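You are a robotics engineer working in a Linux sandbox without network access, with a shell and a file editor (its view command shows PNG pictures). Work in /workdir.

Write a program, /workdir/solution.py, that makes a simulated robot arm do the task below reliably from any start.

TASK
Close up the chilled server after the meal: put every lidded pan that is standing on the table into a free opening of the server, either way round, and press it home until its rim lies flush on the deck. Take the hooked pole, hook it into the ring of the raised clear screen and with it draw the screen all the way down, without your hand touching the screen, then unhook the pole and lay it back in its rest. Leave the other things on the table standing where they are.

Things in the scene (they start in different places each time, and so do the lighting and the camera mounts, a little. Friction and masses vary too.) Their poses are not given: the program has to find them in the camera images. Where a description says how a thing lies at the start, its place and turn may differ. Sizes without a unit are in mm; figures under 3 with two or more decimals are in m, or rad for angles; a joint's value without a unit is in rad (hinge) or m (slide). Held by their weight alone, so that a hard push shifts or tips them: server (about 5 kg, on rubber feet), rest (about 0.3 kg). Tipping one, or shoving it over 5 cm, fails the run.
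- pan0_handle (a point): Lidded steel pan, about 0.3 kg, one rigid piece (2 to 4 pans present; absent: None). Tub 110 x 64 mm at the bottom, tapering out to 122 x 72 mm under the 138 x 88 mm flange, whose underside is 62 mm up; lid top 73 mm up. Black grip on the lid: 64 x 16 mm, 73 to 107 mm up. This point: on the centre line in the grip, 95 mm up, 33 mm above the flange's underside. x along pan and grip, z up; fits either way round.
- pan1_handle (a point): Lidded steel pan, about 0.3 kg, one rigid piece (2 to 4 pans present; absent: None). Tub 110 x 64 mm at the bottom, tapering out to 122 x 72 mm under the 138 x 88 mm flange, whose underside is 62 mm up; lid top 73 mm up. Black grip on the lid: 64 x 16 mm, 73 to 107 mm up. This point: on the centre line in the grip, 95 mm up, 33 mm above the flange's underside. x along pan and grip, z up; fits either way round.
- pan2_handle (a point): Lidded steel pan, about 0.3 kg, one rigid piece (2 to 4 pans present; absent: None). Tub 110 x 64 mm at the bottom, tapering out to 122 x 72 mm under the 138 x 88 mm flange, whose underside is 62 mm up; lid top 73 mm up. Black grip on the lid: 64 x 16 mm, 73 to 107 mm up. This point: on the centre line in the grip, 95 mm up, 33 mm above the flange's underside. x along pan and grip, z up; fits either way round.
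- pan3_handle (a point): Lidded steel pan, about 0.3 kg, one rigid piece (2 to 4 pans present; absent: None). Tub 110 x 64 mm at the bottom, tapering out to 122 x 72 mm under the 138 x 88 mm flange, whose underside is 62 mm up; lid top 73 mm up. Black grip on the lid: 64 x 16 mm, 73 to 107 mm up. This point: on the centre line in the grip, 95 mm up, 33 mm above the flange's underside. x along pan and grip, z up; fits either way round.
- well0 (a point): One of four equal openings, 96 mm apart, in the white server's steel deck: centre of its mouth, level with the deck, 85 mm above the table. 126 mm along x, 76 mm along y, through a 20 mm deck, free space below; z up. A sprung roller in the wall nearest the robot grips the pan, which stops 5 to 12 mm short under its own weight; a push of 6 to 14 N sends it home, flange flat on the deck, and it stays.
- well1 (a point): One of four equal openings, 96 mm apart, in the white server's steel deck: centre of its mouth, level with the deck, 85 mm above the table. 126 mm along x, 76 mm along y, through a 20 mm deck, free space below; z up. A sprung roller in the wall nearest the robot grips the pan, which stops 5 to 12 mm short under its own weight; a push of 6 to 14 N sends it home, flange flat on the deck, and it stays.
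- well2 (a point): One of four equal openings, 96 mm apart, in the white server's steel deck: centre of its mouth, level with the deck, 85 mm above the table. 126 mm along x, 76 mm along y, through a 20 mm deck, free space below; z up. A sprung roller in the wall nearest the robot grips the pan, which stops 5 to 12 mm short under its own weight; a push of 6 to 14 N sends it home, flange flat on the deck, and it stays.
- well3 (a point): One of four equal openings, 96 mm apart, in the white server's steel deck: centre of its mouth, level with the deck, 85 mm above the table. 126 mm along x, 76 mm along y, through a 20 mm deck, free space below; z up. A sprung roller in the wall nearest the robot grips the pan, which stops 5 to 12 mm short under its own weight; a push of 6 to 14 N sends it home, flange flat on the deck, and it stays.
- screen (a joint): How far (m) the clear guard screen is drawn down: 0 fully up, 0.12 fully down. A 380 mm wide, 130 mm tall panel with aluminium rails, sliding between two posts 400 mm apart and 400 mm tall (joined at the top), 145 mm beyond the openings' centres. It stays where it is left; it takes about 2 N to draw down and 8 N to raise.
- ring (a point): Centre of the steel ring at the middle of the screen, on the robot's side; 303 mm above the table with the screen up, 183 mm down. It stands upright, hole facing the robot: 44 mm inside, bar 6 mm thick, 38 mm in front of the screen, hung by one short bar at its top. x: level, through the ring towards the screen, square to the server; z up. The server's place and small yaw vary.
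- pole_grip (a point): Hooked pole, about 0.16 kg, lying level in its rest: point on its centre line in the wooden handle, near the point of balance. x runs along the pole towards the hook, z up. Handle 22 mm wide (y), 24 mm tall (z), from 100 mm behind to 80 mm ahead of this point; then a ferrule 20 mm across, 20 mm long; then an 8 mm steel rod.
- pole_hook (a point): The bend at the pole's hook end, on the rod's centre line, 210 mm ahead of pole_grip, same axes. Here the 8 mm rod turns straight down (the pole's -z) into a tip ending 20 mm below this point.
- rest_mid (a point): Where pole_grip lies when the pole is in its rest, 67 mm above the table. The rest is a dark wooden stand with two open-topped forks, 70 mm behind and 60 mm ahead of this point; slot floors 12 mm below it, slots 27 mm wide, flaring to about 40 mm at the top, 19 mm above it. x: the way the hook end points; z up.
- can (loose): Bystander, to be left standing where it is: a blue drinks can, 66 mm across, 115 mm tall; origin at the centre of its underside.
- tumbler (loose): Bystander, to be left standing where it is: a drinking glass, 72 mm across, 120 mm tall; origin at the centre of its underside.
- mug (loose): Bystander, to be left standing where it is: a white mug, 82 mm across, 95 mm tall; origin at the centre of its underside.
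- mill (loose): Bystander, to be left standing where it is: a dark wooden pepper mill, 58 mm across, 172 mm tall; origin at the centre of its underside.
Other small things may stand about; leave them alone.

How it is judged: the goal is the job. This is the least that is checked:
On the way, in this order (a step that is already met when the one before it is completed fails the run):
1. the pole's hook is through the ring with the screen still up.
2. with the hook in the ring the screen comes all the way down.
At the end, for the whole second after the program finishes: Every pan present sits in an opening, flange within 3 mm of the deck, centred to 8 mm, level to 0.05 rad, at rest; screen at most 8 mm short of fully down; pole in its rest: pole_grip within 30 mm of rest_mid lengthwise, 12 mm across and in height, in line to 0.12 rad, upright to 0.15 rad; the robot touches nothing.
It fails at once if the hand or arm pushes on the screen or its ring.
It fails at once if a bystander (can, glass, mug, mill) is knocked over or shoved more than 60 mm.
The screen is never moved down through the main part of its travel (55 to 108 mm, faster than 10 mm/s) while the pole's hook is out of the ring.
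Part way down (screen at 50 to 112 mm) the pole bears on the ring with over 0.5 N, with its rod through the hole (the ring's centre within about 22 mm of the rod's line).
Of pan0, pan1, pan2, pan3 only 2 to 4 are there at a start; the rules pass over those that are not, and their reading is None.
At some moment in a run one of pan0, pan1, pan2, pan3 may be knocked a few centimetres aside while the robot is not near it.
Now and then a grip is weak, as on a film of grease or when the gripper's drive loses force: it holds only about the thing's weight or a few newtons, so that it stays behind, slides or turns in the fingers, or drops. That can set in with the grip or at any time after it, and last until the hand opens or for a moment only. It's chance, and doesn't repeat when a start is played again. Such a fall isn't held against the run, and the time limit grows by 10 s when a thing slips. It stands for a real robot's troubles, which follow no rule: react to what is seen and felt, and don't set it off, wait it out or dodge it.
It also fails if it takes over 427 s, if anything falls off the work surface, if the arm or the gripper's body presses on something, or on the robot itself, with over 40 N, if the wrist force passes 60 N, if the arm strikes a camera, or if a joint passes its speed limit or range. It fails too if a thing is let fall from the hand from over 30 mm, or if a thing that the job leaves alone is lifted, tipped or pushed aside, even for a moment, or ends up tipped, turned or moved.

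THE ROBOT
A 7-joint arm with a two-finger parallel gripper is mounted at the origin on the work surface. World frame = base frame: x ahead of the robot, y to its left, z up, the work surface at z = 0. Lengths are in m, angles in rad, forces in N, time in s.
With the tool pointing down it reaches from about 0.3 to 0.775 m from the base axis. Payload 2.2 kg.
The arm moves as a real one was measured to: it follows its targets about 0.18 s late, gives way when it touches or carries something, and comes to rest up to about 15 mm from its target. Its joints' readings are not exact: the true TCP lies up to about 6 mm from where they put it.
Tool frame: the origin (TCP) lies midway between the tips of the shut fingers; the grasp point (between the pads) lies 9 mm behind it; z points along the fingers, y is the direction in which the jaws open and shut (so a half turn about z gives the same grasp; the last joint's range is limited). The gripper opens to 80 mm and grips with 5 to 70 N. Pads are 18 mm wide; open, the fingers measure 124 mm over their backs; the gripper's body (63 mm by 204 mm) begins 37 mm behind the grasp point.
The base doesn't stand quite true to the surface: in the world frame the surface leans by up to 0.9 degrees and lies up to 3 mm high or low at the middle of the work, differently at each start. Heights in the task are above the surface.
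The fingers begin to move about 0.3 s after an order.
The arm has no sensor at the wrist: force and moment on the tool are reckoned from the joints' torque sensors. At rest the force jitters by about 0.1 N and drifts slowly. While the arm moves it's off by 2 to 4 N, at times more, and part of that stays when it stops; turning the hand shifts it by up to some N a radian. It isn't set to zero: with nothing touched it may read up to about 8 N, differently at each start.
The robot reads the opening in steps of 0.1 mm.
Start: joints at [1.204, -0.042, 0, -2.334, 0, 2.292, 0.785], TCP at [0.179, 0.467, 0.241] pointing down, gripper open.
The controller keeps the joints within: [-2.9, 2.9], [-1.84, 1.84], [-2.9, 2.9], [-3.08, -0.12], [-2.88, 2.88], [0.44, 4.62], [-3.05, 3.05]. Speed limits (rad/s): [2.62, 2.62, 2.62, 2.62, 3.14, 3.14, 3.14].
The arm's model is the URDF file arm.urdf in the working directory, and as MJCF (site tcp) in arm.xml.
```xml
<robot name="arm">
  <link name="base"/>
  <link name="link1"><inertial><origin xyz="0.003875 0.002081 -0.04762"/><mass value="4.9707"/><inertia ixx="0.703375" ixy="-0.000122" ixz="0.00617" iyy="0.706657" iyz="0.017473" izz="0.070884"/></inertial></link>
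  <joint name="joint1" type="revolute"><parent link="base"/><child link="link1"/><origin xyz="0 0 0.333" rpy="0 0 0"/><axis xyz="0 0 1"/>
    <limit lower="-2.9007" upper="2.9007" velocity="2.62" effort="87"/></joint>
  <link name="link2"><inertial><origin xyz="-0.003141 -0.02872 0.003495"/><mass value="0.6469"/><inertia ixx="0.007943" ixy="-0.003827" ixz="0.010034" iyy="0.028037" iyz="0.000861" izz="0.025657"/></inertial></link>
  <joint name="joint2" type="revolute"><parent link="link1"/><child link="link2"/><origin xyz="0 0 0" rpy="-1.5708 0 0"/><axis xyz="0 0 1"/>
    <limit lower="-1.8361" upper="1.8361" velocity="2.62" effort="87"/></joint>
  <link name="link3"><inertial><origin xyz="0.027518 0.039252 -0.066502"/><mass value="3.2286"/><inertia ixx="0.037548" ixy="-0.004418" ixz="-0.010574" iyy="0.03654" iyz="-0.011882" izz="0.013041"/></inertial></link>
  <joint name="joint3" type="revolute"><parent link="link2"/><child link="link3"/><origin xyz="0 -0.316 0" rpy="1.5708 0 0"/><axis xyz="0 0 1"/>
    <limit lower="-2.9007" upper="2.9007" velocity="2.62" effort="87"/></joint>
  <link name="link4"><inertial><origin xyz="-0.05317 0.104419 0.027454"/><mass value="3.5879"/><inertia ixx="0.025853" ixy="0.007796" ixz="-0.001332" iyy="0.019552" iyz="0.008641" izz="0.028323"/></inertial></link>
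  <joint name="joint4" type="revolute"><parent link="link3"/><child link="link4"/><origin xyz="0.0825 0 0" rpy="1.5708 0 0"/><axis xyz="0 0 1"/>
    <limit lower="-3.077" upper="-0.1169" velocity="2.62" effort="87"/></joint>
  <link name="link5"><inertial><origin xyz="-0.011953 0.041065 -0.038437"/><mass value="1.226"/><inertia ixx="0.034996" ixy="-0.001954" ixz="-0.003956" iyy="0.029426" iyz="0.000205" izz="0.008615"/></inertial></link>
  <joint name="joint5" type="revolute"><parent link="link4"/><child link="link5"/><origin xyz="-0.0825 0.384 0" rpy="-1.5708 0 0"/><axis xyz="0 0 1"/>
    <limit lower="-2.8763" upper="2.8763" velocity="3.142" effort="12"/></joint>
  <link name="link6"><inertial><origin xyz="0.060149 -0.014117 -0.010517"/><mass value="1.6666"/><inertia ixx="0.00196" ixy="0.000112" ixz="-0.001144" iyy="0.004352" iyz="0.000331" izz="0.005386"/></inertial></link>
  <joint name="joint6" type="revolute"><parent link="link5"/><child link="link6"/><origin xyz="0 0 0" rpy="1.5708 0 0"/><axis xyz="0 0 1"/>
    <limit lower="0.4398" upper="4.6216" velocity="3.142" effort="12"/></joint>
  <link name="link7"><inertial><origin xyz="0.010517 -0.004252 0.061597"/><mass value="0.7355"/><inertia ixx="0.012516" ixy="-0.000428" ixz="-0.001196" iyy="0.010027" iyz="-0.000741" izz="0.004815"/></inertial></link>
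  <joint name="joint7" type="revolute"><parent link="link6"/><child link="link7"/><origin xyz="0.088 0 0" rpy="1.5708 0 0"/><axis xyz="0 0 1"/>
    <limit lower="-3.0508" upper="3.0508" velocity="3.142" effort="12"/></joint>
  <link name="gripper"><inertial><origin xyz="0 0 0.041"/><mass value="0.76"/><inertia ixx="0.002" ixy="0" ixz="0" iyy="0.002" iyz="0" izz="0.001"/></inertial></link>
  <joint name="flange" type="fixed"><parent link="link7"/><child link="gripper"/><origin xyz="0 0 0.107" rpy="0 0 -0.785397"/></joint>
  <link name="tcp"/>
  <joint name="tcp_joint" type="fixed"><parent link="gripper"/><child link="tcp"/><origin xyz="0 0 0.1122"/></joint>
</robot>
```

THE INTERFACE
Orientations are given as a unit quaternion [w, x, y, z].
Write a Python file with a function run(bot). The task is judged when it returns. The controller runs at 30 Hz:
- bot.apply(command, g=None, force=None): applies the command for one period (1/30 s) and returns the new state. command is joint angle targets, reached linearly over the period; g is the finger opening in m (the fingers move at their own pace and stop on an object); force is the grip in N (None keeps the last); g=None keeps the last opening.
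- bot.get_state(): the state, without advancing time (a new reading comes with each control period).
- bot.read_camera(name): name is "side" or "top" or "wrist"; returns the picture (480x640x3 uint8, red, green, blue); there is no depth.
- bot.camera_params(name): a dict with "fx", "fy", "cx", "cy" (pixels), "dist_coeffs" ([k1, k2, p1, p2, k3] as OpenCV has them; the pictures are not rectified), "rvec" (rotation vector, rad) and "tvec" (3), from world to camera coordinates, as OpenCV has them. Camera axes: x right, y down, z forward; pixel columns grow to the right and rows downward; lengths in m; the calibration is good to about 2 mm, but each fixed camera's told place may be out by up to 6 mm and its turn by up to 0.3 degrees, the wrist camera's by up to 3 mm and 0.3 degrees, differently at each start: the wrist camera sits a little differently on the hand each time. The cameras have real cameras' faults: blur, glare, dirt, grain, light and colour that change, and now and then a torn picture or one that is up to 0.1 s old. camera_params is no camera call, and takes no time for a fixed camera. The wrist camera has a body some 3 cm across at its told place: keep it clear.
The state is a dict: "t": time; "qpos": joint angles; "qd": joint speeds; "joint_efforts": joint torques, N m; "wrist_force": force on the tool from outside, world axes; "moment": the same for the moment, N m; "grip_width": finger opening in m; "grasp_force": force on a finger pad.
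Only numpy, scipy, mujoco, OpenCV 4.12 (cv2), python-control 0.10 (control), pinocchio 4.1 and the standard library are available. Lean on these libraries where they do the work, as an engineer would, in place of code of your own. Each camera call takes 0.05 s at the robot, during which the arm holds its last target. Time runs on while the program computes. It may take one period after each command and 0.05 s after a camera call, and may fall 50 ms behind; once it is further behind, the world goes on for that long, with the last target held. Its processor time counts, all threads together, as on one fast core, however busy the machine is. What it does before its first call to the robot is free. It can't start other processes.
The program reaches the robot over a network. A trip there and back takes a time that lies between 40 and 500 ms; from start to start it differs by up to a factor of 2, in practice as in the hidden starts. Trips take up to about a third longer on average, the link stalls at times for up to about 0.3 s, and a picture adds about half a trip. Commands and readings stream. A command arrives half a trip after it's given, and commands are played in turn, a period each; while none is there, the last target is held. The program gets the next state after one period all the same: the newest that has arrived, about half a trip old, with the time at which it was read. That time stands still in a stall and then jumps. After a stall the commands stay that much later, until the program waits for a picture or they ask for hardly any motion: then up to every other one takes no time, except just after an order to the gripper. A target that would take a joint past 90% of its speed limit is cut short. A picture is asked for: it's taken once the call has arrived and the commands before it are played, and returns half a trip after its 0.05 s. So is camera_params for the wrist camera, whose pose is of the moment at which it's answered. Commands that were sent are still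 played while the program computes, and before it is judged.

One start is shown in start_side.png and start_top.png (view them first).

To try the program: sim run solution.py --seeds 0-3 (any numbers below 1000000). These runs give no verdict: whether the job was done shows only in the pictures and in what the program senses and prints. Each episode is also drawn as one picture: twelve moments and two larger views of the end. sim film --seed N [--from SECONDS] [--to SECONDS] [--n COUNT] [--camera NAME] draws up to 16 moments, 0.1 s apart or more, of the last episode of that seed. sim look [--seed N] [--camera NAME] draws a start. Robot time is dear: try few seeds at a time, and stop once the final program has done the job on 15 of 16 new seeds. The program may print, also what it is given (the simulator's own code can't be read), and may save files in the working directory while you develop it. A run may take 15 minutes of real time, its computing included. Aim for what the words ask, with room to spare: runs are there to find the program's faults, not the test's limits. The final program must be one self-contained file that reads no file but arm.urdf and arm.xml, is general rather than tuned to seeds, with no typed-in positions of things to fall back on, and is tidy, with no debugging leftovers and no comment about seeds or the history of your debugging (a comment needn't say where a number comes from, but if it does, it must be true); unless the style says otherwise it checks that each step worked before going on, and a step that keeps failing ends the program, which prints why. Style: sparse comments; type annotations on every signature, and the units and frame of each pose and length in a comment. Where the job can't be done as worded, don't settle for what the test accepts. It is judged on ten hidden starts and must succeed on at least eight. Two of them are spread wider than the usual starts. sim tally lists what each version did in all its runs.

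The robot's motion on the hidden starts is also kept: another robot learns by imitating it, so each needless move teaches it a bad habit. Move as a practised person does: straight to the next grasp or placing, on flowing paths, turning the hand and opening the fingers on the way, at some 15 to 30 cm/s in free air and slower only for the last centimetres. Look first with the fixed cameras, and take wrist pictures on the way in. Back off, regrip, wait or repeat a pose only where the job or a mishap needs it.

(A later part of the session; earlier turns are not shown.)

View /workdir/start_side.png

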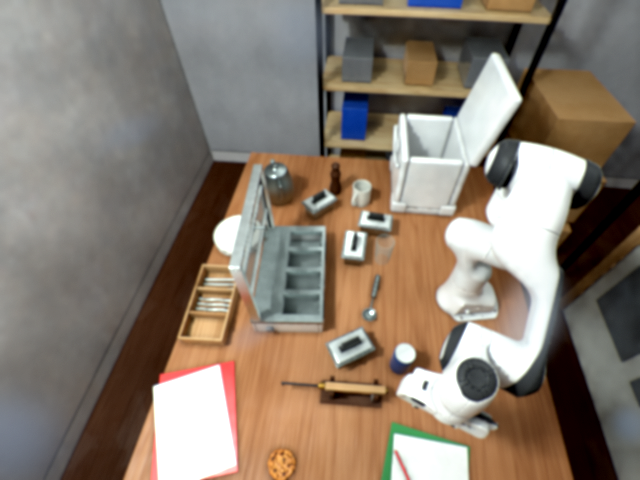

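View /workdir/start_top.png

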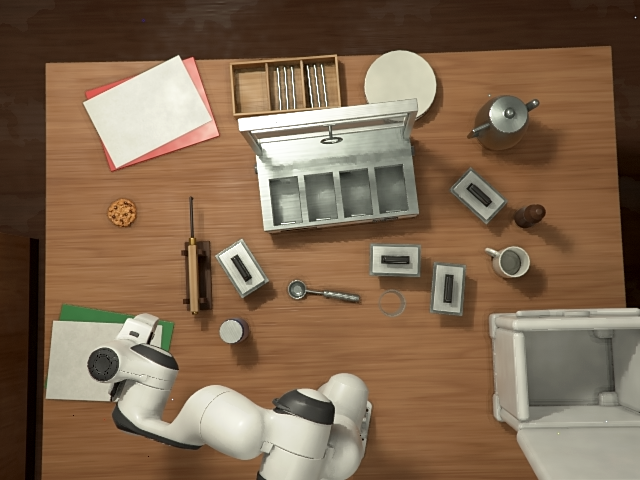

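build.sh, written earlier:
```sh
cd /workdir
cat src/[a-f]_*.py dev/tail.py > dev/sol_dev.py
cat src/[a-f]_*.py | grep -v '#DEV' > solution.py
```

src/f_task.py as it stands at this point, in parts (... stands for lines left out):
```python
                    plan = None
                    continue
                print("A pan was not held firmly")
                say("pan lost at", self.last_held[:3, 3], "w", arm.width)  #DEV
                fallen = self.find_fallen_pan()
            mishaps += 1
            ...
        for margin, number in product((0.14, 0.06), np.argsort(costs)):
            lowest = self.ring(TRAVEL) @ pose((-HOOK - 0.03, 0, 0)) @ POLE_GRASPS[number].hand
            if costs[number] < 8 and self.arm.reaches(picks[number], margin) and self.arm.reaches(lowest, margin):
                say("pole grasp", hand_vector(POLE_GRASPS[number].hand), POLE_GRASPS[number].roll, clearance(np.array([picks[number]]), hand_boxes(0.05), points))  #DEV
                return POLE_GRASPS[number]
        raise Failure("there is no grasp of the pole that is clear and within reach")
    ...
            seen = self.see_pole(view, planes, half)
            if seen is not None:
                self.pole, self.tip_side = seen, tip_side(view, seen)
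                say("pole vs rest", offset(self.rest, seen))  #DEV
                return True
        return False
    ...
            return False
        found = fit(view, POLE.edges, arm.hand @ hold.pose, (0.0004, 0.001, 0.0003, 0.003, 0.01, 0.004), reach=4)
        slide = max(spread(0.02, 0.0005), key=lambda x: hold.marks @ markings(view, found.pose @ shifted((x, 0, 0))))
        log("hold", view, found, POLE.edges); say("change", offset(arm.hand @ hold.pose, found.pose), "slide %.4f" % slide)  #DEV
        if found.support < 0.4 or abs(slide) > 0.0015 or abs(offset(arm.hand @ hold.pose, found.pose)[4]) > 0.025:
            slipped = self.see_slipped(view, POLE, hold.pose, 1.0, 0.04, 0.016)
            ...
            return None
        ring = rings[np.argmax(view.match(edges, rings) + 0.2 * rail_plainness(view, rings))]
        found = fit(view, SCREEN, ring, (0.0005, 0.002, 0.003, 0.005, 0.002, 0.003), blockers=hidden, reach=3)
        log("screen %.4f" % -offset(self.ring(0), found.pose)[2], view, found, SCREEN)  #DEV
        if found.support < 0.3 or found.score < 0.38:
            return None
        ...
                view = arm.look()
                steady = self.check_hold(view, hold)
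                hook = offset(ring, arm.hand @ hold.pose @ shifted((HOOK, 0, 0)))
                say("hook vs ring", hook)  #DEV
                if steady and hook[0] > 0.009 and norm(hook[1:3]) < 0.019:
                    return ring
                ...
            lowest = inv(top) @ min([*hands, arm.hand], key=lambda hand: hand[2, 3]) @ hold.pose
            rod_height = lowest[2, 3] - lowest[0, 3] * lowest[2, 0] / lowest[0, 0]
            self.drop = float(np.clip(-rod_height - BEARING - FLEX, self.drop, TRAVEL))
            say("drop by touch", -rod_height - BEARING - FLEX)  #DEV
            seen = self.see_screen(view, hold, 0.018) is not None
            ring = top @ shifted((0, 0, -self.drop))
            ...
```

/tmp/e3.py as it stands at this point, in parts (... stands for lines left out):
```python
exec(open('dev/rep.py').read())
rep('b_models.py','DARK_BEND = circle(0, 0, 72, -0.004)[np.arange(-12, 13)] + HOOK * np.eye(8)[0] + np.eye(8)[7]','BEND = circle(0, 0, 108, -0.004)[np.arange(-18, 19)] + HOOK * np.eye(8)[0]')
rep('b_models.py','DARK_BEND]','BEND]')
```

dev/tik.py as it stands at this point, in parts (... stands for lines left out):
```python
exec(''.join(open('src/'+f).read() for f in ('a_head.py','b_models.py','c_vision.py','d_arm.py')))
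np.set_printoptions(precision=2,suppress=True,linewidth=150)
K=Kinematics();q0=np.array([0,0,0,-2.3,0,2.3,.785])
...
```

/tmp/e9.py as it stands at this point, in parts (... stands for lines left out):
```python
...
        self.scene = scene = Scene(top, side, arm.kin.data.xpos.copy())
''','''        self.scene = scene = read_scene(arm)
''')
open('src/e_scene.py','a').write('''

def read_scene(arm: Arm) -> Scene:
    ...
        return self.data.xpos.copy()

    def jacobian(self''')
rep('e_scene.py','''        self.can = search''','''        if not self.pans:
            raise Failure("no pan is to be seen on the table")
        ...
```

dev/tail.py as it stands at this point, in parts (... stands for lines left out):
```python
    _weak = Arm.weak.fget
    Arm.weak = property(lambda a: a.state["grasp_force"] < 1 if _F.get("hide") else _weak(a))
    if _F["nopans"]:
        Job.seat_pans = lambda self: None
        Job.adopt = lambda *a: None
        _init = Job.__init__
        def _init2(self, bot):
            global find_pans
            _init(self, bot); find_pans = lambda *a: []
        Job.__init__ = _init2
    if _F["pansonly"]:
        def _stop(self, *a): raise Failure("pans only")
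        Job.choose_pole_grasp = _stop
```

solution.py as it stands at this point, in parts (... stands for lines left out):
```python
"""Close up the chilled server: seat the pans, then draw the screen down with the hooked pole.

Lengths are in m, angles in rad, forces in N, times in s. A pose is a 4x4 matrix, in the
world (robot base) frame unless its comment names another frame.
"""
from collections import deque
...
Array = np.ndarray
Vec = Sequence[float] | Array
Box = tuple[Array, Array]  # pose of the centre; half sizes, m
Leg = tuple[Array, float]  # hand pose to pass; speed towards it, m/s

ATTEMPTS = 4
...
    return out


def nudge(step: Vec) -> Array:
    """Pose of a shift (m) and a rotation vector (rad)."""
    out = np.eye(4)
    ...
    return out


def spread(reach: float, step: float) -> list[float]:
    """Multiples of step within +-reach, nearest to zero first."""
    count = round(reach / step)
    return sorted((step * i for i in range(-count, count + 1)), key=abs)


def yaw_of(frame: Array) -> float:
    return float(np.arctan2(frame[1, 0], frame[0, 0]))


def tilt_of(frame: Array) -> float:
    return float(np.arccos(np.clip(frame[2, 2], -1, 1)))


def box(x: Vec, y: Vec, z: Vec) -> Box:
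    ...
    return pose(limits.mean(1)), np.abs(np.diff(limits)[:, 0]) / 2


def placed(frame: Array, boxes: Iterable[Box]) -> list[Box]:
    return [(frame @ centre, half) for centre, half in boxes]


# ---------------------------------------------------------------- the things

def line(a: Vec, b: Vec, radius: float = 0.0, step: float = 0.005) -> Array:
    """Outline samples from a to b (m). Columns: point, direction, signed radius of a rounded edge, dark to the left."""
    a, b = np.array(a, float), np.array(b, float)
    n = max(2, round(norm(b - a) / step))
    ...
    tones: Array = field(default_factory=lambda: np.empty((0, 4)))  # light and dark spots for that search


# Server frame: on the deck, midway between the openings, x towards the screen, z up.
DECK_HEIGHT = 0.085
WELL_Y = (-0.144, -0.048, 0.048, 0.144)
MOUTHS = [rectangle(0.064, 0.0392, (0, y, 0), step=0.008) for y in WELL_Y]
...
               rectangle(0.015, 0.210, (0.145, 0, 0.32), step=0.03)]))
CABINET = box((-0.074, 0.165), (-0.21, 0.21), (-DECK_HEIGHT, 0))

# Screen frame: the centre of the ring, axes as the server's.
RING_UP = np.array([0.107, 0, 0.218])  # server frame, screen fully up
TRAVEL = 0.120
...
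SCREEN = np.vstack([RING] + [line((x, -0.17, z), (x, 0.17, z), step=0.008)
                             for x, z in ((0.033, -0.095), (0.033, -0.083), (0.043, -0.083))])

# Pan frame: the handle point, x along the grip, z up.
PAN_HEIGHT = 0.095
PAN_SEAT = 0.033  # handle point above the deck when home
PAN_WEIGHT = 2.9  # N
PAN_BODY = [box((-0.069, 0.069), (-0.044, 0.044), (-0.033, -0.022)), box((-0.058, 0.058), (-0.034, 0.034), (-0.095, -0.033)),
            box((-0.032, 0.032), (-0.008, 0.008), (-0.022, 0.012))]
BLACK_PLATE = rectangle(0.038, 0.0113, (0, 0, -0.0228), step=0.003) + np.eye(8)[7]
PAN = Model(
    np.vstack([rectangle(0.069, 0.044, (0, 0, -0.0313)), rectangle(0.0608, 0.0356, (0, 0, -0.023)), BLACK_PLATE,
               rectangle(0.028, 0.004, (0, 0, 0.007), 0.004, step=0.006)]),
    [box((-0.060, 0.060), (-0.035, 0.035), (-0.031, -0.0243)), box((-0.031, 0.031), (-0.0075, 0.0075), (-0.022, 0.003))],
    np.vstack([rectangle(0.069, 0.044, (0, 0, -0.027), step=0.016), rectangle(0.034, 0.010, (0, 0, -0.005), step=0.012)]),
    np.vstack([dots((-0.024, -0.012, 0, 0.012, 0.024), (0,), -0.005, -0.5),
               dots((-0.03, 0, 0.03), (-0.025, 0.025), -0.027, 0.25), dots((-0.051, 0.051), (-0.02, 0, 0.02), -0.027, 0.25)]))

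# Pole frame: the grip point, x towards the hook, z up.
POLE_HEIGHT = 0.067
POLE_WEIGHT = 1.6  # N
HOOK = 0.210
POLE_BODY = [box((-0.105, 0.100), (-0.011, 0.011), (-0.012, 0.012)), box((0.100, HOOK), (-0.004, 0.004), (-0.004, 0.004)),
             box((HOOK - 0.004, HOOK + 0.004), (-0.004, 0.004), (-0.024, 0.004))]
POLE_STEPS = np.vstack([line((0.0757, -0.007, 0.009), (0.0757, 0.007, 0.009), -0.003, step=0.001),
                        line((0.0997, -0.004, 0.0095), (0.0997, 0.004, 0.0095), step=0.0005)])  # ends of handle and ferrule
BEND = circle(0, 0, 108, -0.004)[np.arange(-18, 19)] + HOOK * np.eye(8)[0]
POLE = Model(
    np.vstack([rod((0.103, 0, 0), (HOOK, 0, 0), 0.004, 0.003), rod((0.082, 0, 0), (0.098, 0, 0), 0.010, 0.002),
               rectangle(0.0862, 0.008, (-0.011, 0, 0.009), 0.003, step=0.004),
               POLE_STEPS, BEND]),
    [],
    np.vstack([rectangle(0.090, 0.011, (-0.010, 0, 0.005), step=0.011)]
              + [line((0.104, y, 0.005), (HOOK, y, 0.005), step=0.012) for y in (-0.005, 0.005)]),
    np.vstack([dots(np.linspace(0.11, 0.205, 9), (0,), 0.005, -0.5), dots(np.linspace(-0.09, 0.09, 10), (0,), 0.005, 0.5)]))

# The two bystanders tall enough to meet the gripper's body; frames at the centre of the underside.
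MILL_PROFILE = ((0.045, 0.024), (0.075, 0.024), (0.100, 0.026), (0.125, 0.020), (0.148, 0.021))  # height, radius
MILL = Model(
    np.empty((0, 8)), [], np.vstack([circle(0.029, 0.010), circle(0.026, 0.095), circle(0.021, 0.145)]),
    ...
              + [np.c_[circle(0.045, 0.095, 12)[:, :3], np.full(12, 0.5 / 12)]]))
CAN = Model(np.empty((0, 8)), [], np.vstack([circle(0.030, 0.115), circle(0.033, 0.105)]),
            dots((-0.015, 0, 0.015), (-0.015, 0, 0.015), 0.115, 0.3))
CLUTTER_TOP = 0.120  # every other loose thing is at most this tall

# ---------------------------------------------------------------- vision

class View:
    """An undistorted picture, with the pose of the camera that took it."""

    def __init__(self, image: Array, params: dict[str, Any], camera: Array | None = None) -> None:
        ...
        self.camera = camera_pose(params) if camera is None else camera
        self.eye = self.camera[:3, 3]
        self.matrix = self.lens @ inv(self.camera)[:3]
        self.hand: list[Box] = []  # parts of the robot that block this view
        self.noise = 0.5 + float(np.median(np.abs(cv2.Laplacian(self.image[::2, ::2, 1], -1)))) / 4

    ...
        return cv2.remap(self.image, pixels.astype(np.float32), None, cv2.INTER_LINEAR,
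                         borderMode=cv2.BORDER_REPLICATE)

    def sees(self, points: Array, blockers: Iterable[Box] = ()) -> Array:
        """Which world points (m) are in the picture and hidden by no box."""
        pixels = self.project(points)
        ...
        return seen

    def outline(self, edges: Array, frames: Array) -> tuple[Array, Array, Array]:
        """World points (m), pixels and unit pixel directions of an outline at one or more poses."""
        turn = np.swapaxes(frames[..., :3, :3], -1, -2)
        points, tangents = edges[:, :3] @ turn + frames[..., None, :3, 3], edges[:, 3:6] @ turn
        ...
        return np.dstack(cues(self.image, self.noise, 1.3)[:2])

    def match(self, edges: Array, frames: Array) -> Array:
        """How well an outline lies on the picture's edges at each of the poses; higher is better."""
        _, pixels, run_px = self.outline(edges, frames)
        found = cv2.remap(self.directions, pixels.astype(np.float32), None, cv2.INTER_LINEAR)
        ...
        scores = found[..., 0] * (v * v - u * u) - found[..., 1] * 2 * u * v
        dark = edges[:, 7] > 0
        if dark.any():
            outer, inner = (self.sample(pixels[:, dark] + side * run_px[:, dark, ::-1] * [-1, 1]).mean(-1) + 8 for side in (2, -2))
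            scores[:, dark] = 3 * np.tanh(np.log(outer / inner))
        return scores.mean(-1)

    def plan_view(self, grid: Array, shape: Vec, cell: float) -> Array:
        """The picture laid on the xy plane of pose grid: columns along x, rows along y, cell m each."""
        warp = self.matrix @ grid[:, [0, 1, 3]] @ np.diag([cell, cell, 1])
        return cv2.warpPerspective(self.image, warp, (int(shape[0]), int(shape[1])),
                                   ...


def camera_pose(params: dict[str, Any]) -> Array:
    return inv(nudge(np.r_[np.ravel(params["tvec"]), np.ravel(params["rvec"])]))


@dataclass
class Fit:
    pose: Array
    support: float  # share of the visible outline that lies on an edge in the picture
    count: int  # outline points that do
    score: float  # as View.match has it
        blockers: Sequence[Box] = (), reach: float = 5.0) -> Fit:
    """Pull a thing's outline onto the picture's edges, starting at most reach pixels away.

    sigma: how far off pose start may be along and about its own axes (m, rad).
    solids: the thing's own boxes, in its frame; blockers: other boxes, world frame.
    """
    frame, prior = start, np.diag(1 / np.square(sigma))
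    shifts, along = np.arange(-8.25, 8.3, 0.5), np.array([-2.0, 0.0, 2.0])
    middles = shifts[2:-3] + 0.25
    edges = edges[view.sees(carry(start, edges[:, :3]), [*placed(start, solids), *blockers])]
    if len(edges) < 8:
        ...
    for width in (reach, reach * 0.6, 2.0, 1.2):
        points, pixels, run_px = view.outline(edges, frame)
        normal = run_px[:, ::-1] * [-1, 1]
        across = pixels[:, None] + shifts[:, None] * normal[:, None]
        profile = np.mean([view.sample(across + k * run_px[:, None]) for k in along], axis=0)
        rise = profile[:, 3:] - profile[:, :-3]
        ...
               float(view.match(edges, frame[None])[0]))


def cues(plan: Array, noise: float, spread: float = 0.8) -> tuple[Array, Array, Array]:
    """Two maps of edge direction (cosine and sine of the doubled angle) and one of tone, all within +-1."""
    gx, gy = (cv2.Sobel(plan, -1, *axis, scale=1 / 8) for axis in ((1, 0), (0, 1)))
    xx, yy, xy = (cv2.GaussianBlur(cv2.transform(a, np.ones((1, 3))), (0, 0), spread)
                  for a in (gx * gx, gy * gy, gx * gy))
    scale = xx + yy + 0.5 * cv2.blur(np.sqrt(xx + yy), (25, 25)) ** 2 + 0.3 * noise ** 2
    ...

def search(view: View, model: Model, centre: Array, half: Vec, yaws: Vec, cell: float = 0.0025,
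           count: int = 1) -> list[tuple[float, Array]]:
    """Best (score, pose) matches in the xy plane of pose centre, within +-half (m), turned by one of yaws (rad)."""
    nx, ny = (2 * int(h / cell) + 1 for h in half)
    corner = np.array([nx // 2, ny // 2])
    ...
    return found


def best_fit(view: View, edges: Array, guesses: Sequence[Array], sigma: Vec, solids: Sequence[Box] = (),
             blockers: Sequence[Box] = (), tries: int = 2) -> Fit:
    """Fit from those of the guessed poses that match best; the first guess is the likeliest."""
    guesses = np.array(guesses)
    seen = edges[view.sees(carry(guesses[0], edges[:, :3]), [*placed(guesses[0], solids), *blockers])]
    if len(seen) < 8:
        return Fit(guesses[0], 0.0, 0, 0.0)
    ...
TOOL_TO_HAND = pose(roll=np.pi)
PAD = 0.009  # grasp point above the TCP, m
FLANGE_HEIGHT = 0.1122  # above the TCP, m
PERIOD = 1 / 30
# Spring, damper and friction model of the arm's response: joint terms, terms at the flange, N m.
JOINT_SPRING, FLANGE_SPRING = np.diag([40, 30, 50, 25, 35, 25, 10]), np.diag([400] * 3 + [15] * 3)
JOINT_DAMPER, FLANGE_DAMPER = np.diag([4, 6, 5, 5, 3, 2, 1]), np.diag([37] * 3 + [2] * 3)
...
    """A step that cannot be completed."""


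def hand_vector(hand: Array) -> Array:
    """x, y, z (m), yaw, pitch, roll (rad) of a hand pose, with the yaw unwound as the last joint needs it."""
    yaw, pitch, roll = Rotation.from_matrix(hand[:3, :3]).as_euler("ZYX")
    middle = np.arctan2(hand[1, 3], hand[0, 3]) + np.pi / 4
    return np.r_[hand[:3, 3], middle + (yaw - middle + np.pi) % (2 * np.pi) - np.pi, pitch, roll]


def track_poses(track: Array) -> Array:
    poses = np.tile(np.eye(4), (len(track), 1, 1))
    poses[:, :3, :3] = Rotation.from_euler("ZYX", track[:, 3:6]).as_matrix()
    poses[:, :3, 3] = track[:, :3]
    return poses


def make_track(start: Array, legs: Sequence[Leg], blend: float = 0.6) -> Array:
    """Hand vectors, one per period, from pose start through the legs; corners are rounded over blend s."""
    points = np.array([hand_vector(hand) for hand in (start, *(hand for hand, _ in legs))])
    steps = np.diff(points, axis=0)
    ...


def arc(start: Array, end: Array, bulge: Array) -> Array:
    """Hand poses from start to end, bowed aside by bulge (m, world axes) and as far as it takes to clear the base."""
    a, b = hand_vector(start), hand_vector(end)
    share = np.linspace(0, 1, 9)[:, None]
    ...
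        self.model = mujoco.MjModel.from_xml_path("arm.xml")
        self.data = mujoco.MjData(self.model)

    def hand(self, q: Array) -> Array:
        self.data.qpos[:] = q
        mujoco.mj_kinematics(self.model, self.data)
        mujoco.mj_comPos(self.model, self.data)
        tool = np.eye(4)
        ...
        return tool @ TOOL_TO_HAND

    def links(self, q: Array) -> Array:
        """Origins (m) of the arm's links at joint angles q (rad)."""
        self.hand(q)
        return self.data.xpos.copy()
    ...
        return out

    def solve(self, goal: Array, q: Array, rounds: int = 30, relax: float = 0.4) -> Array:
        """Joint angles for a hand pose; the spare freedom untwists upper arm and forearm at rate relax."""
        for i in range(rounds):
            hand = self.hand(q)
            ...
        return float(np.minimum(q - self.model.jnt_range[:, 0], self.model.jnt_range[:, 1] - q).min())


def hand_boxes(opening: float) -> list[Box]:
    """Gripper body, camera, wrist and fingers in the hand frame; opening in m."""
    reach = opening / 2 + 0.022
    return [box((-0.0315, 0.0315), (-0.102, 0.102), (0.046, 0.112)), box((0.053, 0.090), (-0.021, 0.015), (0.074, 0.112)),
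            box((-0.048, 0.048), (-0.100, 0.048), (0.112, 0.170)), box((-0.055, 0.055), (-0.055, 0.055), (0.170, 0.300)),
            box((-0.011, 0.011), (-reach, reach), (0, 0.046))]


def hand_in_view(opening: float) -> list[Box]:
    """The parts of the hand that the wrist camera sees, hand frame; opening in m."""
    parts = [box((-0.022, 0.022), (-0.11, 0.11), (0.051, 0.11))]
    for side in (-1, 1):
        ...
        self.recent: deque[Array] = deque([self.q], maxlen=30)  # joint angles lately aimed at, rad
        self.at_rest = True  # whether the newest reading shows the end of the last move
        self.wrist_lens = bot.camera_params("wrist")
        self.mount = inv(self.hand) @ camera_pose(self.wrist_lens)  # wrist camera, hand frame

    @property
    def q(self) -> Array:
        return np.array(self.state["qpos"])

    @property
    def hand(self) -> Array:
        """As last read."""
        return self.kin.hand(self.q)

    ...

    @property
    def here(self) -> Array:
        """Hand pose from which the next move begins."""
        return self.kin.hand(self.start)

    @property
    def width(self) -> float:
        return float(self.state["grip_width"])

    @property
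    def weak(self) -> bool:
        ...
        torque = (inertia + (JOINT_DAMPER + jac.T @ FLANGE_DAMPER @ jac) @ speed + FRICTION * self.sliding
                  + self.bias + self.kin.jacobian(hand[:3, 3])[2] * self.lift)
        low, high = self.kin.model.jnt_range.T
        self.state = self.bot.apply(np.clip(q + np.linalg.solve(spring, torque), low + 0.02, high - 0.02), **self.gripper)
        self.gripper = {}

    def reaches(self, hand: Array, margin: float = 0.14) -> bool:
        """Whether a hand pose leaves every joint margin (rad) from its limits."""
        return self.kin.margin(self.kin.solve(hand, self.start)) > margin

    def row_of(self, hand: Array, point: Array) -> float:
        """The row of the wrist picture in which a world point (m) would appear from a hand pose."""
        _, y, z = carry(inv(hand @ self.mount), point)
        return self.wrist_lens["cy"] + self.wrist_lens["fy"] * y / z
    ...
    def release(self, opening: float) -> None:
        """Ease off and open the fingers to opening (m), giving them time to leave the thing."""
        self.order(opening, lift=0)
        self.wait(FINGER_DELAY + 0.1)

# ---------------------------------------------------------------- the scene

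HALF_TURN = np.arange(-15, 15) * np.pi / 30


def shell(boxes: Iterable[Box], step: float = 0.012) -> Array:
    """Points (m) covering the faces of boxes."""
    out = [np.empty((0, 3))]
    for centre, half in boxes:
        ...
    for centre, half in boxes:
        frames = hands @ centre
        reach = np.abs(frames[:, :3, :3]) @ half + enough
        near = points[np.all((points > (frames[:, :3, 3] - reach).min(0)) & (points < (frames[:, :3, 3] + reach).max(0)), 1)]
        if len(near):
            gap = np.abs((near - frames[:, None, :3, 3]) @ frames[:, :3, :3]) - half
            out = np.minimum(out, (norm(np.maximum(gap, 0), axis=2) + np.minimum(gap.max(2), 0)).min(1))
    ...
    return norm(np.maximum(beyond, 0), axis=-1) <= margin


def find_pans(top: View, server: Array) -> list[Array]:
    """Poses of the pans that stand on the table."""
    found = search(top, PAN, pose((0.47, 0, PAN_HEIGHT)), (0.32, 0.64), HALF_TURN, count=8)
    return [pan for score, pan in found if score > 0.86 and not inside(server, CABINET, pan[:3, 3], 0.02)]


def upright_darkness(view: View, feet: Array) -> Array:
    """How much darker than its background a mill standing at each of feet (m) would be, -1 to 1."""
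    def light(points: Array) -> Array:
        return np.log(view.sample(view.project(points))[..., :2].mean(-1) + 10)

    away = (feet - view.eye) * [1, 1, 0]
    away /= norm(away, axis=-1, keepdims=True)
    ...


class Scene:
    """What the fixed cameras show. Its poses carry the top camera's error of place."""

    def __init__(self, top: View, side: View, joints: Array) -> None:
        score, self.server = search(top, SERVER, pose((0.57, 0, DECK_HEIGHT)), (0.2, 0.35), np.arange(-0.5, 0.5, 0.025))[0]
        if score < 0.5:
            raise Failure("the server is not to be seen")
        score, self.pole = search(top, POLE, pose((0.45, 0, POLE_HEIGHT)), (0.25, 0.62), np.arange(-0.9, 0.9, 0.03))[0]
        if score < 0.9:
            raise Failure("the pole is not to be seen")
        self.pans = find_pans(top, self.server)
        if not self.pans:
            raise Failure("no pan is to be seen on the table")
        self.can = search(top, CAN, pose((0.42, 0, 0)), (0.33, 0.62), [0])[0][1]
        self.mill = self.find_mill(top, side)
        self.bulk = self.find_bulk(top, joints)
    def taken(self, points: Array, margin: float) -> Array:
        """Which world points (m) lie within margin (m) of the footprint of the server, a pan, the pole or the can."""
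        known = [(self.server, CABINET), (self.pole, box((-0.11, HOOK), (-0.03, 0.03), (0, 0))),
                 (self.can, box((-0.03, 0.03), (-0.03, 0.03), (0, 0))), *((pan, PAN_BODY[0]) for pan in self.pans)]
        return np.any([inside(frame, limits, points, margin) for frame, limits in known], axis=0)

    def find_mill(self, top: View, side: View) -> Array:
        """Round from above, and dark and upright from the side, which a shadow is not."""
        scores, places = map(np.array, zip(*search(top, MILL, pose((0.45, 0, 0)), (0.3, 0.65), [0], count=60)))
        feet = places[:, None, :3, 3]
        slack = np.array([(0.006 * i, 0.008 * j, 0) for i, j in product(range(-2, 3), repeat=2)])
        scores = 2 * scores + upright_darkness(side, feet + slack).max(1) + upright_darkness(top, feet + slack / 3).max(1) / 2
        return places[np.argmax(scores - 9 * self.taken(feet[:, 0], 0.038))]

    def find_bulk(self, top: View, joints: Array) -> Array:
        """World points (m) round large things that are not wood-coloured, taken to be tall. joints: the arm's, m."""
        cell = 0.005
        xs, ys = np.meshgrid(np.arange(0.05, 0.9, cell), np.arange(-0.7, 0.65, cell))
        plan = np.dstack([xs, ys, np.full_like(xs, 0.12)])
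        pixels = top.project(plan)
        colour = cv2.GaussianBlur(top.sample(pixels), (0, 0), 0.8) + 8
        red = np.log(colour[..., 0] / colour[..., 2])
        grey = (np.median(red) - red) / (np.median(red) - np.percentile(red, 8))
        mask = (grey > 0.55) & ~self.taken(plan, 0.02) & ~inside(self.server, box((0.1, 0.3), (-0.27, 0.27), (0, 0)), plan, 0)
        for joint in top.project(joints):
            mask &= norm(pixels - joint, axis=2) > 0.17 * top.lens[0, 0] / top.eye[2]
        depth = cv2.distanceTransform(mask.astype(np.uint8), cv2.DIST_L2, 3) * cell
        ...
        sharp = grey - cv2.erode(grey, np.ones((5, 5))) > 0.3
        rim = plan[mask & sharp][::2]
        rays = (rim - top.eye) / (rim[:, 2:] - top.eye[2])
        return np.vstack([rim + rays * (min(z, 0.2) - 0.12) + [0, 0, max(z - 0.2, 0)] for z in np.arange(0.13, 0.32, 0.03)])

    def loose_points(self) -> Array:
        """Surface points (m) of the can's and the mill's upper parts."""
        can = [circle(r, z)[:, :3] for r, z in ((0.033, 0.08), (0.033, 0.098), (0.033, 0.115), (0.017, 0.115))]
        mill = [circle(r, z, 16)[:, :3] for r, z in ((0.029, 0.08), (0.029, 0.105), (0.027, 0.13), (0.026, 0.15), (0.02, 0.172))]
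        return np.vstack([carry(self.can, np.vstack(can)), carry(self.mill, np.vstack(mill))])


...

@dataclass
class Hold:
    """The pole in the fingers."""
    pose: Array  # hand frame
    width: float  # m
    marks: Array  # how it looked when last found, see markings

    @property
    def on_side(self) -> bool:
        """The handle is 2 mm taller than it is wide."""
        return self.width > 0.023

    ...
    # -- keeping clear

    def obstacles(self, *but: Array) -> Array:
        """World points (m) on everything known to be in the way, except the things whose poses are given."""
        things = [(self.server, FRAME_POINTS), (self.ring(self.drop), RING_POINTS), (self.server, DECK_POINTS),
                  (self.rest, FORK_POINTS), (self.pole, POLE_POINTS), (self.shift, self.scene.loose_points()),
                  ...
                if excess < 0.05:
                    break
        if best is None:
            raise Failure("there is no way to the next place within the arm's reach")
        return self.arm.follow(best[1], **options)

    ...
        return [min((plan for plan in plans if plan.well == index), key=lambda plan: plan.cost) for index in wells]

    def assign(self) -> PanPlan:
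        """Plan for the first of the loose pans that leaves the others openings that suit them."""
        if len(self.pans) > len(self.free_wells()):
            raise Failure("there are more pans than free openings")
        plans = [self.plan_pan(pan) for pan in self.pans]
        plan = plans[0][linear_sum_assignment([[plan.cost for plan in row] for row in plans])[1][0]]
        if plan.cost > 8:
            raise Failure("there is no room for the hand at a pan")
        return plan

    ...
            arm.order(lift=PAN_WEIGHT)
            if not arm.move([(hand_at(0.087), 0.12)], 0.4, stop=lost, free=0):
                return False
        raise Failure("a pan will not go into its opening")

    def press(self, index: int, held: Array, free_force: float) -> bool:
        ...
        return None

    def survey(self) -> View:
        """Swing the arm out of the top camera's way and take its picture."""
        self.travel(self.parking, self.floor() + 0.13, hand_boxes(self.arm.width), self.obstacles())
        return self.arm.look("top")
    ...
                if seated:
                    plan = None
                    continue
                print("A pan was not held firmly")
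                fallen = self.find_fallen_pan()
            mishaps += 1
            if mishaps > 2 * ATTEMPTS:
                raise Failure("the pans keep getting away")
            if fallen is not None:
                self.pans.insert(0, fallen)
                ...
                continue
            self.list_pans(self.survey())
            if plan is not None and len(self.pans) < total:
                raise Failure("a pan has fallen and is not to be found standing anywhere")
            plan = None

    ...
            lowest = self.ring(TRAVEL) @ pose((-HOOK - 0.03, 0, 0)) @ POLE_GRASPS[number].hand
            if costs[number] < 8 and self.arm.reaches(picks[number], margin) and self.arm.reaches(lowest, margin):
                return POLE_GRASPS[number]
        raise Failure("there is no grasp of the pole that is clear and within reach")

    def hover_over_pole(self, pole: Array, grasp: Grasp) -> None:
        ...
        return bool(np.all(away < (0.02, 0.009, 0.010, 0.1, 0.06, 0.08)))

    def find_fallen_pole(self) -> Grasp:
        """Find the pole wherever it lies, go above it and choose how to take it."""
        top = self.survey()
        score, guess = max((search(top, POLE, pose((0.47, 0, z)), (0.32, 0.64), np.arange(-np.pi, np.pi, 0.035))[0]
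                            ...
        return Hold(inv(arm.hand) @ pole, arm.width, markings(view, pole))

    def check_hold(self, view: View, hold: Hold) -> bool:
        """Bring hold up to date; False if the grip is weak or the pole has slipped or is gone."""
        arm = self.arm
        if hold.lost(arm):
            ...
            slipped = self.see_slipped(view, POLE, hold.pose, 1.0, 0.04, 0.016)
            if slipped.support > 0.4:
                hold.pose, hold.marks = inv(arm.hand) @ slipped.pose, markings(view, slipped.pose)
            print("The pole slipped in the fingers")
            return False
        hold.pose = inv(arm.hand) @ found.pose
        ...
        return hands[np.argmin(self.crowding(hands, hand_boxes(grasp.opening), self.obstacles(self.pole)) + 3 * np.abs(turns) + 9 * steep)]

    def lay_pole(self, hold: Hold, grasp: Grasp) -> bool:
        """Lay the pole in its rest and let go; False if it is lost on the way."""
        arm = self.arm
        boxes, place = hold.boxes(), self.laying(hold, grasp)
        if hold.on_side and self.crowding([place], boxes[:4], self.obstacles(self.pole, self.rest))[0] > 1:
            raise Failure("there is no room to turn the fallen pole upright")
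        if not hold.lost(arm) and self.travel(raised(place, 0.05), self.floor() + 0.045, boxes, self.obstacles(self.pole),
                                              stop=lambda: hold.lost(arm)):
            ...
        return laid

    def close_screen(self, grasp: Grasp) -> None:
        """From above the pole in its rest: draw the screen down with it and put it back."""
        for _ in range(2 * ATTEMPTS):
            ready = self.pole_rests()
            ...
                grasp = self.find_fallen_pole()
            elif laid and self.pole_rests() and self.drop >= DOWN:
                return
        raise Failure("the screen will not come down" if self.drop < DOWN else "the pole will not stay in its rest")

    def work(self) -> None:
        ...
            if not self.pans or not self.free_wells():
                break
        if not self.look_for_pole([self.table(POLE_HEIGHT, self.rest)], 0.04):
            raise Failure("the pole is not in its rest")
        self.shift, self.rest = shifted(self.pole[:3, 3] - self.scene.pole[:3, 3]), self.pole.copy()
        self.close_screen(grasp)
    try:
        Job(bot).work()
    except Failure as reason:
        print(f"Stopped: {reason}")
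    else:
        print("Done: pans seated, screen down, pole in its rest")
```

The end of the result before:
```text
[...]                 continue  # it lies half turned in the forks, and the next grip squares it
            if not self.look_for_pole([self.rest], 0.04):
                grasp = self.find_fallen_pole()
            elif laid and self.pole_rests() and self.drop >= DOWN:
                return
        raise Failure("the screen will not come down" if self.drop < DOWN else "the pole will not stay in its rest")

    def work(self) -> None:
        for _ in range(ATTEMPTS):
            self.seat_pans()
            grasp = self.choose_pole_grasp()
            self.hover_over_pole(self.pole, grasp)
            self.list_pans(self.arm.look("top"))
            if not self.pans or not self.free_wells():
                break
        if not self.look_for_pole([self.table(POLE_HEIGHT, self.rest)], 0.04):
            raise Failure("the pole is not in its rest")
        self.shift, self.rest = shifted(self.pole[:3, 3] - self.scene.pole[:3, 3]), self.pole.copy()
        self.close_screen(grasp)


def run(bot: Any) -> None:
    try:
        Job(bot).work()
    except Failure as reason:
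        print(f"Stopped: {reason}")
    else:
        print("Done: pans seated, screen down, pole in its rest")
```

```bash
cd /workdir && cat > src/f_task.py <<'E'


# ---------------------------------------------------------------- what is where, and how to get there

HOVER = 0.075  # height above a grasp from which the wrist camera looks, m
MARGIN = 0.014  # clearance wanted round the hand, m
BARRED = 9.0  # cost of a move that must not be made; costs are in m of travel

# Points on the things to keep clear of, m, each in its own frame.
FRAME_POINTS = shell([*POSTS, box((0.129, 0.161), (-0.21, 0.21), (0.30, 0.33)),
                      box((0.139, 0.141), (-0.19, 0.19), (0.09, 0.26))], 0.018)
RING_POINTS = shell([box((-0.010, 0.003), (-0.032, 0.032), (-0.05, 0.032))])
DECK_POINTS = shell([box((-0.074, 0.165), (-0.21, 0.21), (0, 0))], 0.02)[::2]
PAN_POINTS = shell([PAN_BODY[0], PAN_BODY[2]], 0.02)
POLE_POINTS = shell(POLE_BODY[:2], 0.02)
FORK_POINTS = shell([box((x - 0.008, x + 0.008), (-0.03, 0.03), (-0.02, 0.019)) for x in (-0.07, 0.06)], 0.02)


@dataclass
class Grasp:
    hand: Array  # hand pose in the thing's frame, m
    width: float  # of the thing between the pads, m
    opening: float  # of the fingers on the way in, m
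    effort: float  # how much less welcome than the best grasp, in m of travel
    roll: float = 0.0  # by which the closing fingers roll the thing, rad

    def on(self, thing: Array) -> Array:
        """World hand pose (m) for the thing at this world pose."""
        return thing @ pose(roll=self.roll) @ self.hand


class World:
    """The arm and the best known poses of the things round it; all in the world frame, m."""

    def __init__(self, bot: Any) -> None:
        self.arm = Arm(bot, Kinematics())
        self.scene = read_scene(self.arm)
        self.parking = self.arm.hand  # out of the top camera's way
        self.shift = np.eye(4)  # from where the top camera puts a thing to where the wrist camera does
        self.server, self.server_seen = self.scene.server, False
        self.drop = 0.0  # how far the screen is down
        self.pans = list(self.scene.pans)  # not yet seated
        self.seated: dict[int, Array] = {}  # by opening
        self.pole = self.scene.pole  # as last seen lying
        self.rest = self.scene.pole.copy()  # of the pole in its rest

    def well(self, index: int) -> Array:
        """World pose (m) of a pan that is home in an opening."""
        return self.server @ pose((0, WELL_Y[index], PAN_SEAT))

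    def free_wells(self) -> list[int]:
        return [index for index in range(len(WELL_Y)) if index not in self.seated]

    def ring(self, drop: float) -> Array:
        """World pose (m) of the ring with the screen drawn down by drop, m."""
        return self.server @ pose(RING_UP - [0, 0, drop])

    def floor(self) -> float:
        """World height (m) of the top of the low clutter."""
        return self.server[2, 3] - DECK_HEIGHT + CLUTTER_TOP

    def table(self, height: float, near: Array) -> Array:
        """The world pose near, laid parallel to the table and height (m) above it."""
        local = inv(self.server) @ near
        return self.server @ pose((*local[:2, 3], height - DECK_HEIGHT), yaw_of(local))

    def obstacles(self, *but: Array) -> Array:
        """World points (m) on everything known to be in the way, except the things whose poses are given."""
        things = [(self.server, FRAME_POINTS), (self.server, DECK_POINTS), (self.ring(self.drop), RING_POINTS),
                  (self.rest, FORK_POINTS), (self.pole, POLE_POINTS), (self.shift, self.scene.loose_points()),
                  *((pan, PAN_POINTS) for pan in (*self.pans, *self.seated.values()))]
        return np.vstack([carry(frame, points) for frame, points in things if all(frame is not it for it in but)])

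    def crowding(self, hands: Sequence[Array], boxes: Sequence[Box], points: Array) -> Array:
        """Cost of each world hand pose for bringing boxes (hand frame, m) near world points (m)."""
        tight, bulky = (1 - clearance(np.array(hands), boxes, near, MARGIN) / MARGIN
                        for near in (points, carry(self.shift, self.scene.bulk)))
        return tight + 2 * tight ** 2 + 0.5 * bulky

    def travel(self, goal: Array, floor: float, boxes: Sequence[Box], points: Array, **options: Any) -> bool:
        """Go to world hand pose goal on one arc, crossing at least at world height floor (m); False if stopped.

        boxes (hand frame, m) keep clear of points (world, m).
        """
        start, front = self.arm.here, self.server @ pose((-0.13, 0, 0))
        best: tuple[float, Array] | None = None
        for extra, detour in sorted(product((0, 0.02, 0.05, 0.09), (0, 0.5, 1)), key=lambda c: c[0] + 0.06 * c[1]):
            up, down = (raised(hand, max(0, floor + extra - hand[2, 3])) for hand in (start, goal))
            depth = carry(inv(front), (up + down)[:3, 3] / 2)[0]
            crossing = arc(up, down, -detour * max(0.04, depth) * front[:3, 0])
            track = make_track(start, [*((hand, FAST) for hand in crossing), (goal, 0.6 * FAST)], 0.65)
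            samples = track[np.linspace(0, len(track) - 1, len(track) // 3).astype(int)]
            crowding = self.crowding(track_poses(samples), boxes, points)
            unavoidable = [crowding[end] * (norm((samples - samples[end])[:, :2], axis=1) < 0.02) for end in (0, -1)]
            excess = (crowding - np.maximum(*unavoidable)).max()
            cost = excess + 2 * extra + 0.12 * detour
            if (best is None or cost < best[0]) and self.arm.joint_track(track) is not None:
                best = cost, track
                if excess < 0.05:
                    break
        if best is None:
            raise Failure("there is no way to the next place within the arm's reach")
        return self.arm.follow(best[1], **options)

    def grip(self, thing: Array, grasp: Grasp) -> None:
        """Come down, square to the jaws, onto a grasp of the thing at this world pose (m), and shut them."""
        arm, pick = self.arm, grasp.on(thing)
        upward = np.eye(3)[2] - pick[2, 1] * pick[:3, 1]

        def above(height: float) -> Array:
            """World hand pose height (m) short of the grasp."""
            return shifted(height * upward / norm(upward)) @ pick

        aside = offset(arm.here, above(arm.here[2, 3] - pick[2, 3]))
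        legs = [(above(0.045), 0.16), (above(0.012), 0.12), (pick, 0.06)]
        if norm(aside[:3]) > 0.025 or norm(aside[3:]) > 0.2:
            legs[0] = (above(HOVER), 0.2)
        if abs(arm.width - grasp.opening) > 0.005:
            arm.order(grasp.opening)
            arm.wait(FINGER_DELAY)
        arm.move(legs, 0.45, cue=(-FINGER_DELAY, 0.0))

    def survey(self) -> View:
        """Swing the arm out of the top camera's way and take its picture."""
        self.travel(self.parking, self.floor() + 0.13, hand_boxes(self.arm.width), self.obstacles())
        return self.arm.look("top")

    def list_pans(self, top: View) -> None:
        self.pans = [self.table(PAN_HEIGHT, self.shift @ pan) for pan in find_pans(top, self.scene.server)]

    def adopt(self, told: Array, seen: Array) -> None:
        """Move what is known only from the top camera by the error found at one thing (world poses, m)."""
        change = shifted(seen[:3, 3] - told[:3, 3])
        self.shift = change @ self.shift
        self.pans = [change @ pan for pan in self.pans]
        self.rest, self.pole = change @ self.rest, change @ self.pole
        if not self.server_seen:
            self.server = change @ self.server

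    def see_server(self, view: View, blockers: Sequence[Box]) -> None:
        """Refine the server's pose from a wrist picture that blockers (world frame, m) partly hide."""
        hidden = [*blockers, *(part for pan in self.seated.values() for part in placed(pan, PAN_BODY))]
        if self.server_seen:
            span, heights, sigma = 0.008, (0,), (0.003, 0.003, 0.003, 0.006, 0.006, 0.008)
        else:
            span, heights, sigma = 0.034, (0, -0.006, 0.006), (0.004, 0.004, 0.006, 0.012, 0.012, 0.015)
        guesses = self.server @ shifts(spread(span, 0.002), spread(span, 0.002), heights)
        found = best_fit(view, SERVER.edges, guesses, sigma, SERVER.solids, hidden)
        log("server", view, found, SERVER.edges)  #DEV
        if found.support >= 0.5 and found.count >= 25:
            if not self.server_seen:
                self.adopt(self.server, found.pose)
            self.server, self.server_seen = found.pose, True

    def see_slipped(self, view: View, model: Model, held: Array, pitch: float, slide: float, sink: float) -> Fit:
        """Find a thing last known at held (hand frame, m) that turned (rad), slid and sank (m) by up to so much."""
        hand = self.arm.hand
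        slid = shifts(spread(slide, 0.002), (0,), spread(sink, 0.002)) @ held
        guesses = np.concatenate([hand @ swing(turn) @ slid for turn in spread(pitch, 0.04)])
        found = best_fit(view, model.edges, guesses, slack(held, (0.003, 0.001, 0.003), (0.005, 0.05, 0.005)),
                         model.solids, tries=12)
        log("slipped", view, found, model.edges)  #DEV
        return found


# ---------------------------------------------------------------- seating the pans

PRESS = 22.0  # N
POISE = 0.087  # a pan above its seat while the opening is looked at, m
PAN_GRASPS = [Grasp(pose((x, 0, 0.003 - PAD), yaw), 0.016, 0.044, 8 * abs(x))
              for yaw in (0, np.pi) for x in (0, -0.012, 0.012)]
PAN_GRASPS += [Grasp(pose((0, 0, 0.003 - PAD), yaw), 0.064, 0.080, 0.3) for yaw in (-np.pi / 2, np.pi / 2)]
ASKEW_GRASPS = [Grasp(pose((0, 0, 0.003 - PAD), yaw) @ swing(pitch), 0.016, 0.050, 0.1 + abs(pitch) / 2)
                for yaw in (0, np.pi) for pitch in (-0.4, -0.2, 0.2, 0.4)]


@dataclass
class PanPlan:
    cost: float  # in m of travel
    grasp: Grasp
    well: int
    turn: float  # of the pan in its opening: none or a half turn, rad


def see_pan(view: View, planes: Sequence[Array], half: float, others: Sequence[Array]) -> Array | None:
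    """World pose (m) of a pan that is none of the others, within half (m) of the world poses planes.

    With one plane the pan stands on it, turned any way; with many it lies askew, roughly in line with one.
    """
    if len(planes) == 1:
        yaws, least, nearness, tries, depth, tilt = HALF_TURN, 0.7, 2.0, 1, 0.005, 0.01
    else:
        yaws, least, nearness, tries, depth, tilt = spread(0.7, 0.1), 0.5, 0.5, 40, 0.015, 0.1
    matches = [(score - nearness * distance(guess, plane), guess) for plane in planes
               for score, guess in search(view, PAN, plane, (half, half), yaws, count=2)
               if score > least and all(distance(guess, other) > 0.04 for other in others)]
    steps = np.concatenate([shifts(spread(0.002, 0.002), spread(0.002, 0.002), spread(depth, 0.005)) @ pose(yaw=yaw)
                            for yaw in spread(0.03, 0.03)])
    fits = [best_fit(view, PAN.edges, guess @ steps, (0.004, 0.004, 0.8 * depth, tilt, tilt, 0.04), PAN.solids)
            for _, guess in sorted(matches, key=lambda match: -match[0])[:tries]]
    found = max(fits, key=lambda f: f.score, default=None)
    if found: log("pan %.2f" % max(m[0] for m in matches), view, found, PAN.edges)  #DEV
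    return found.pose if found and found.support > 0.5 and found.score > 0.55 else None


class PanJob:
    def __init__(self, world: World) -> None:
        self.world, self.arm = world, world.arm
        self.held = np.eye(4)  # the gripped pan, hand frame, m
        self.width = 0.0  # of that pan between the pads, m
        self.last_held = np.eye(4)  # its world pose when last felt in the fingers, m

    def sunk(self, pan: Array, well: int) -> bool:
        """Whether a pan at this world pose (m) sits in an opening, needing only a push."""
        x, y, z = offset(self.world.well(well), pan)[:3]
        return np.hypot(x, y) < 0.014 and z < 0.018

    def plans_for(self, pan: Array) -> list[PanPlan]:
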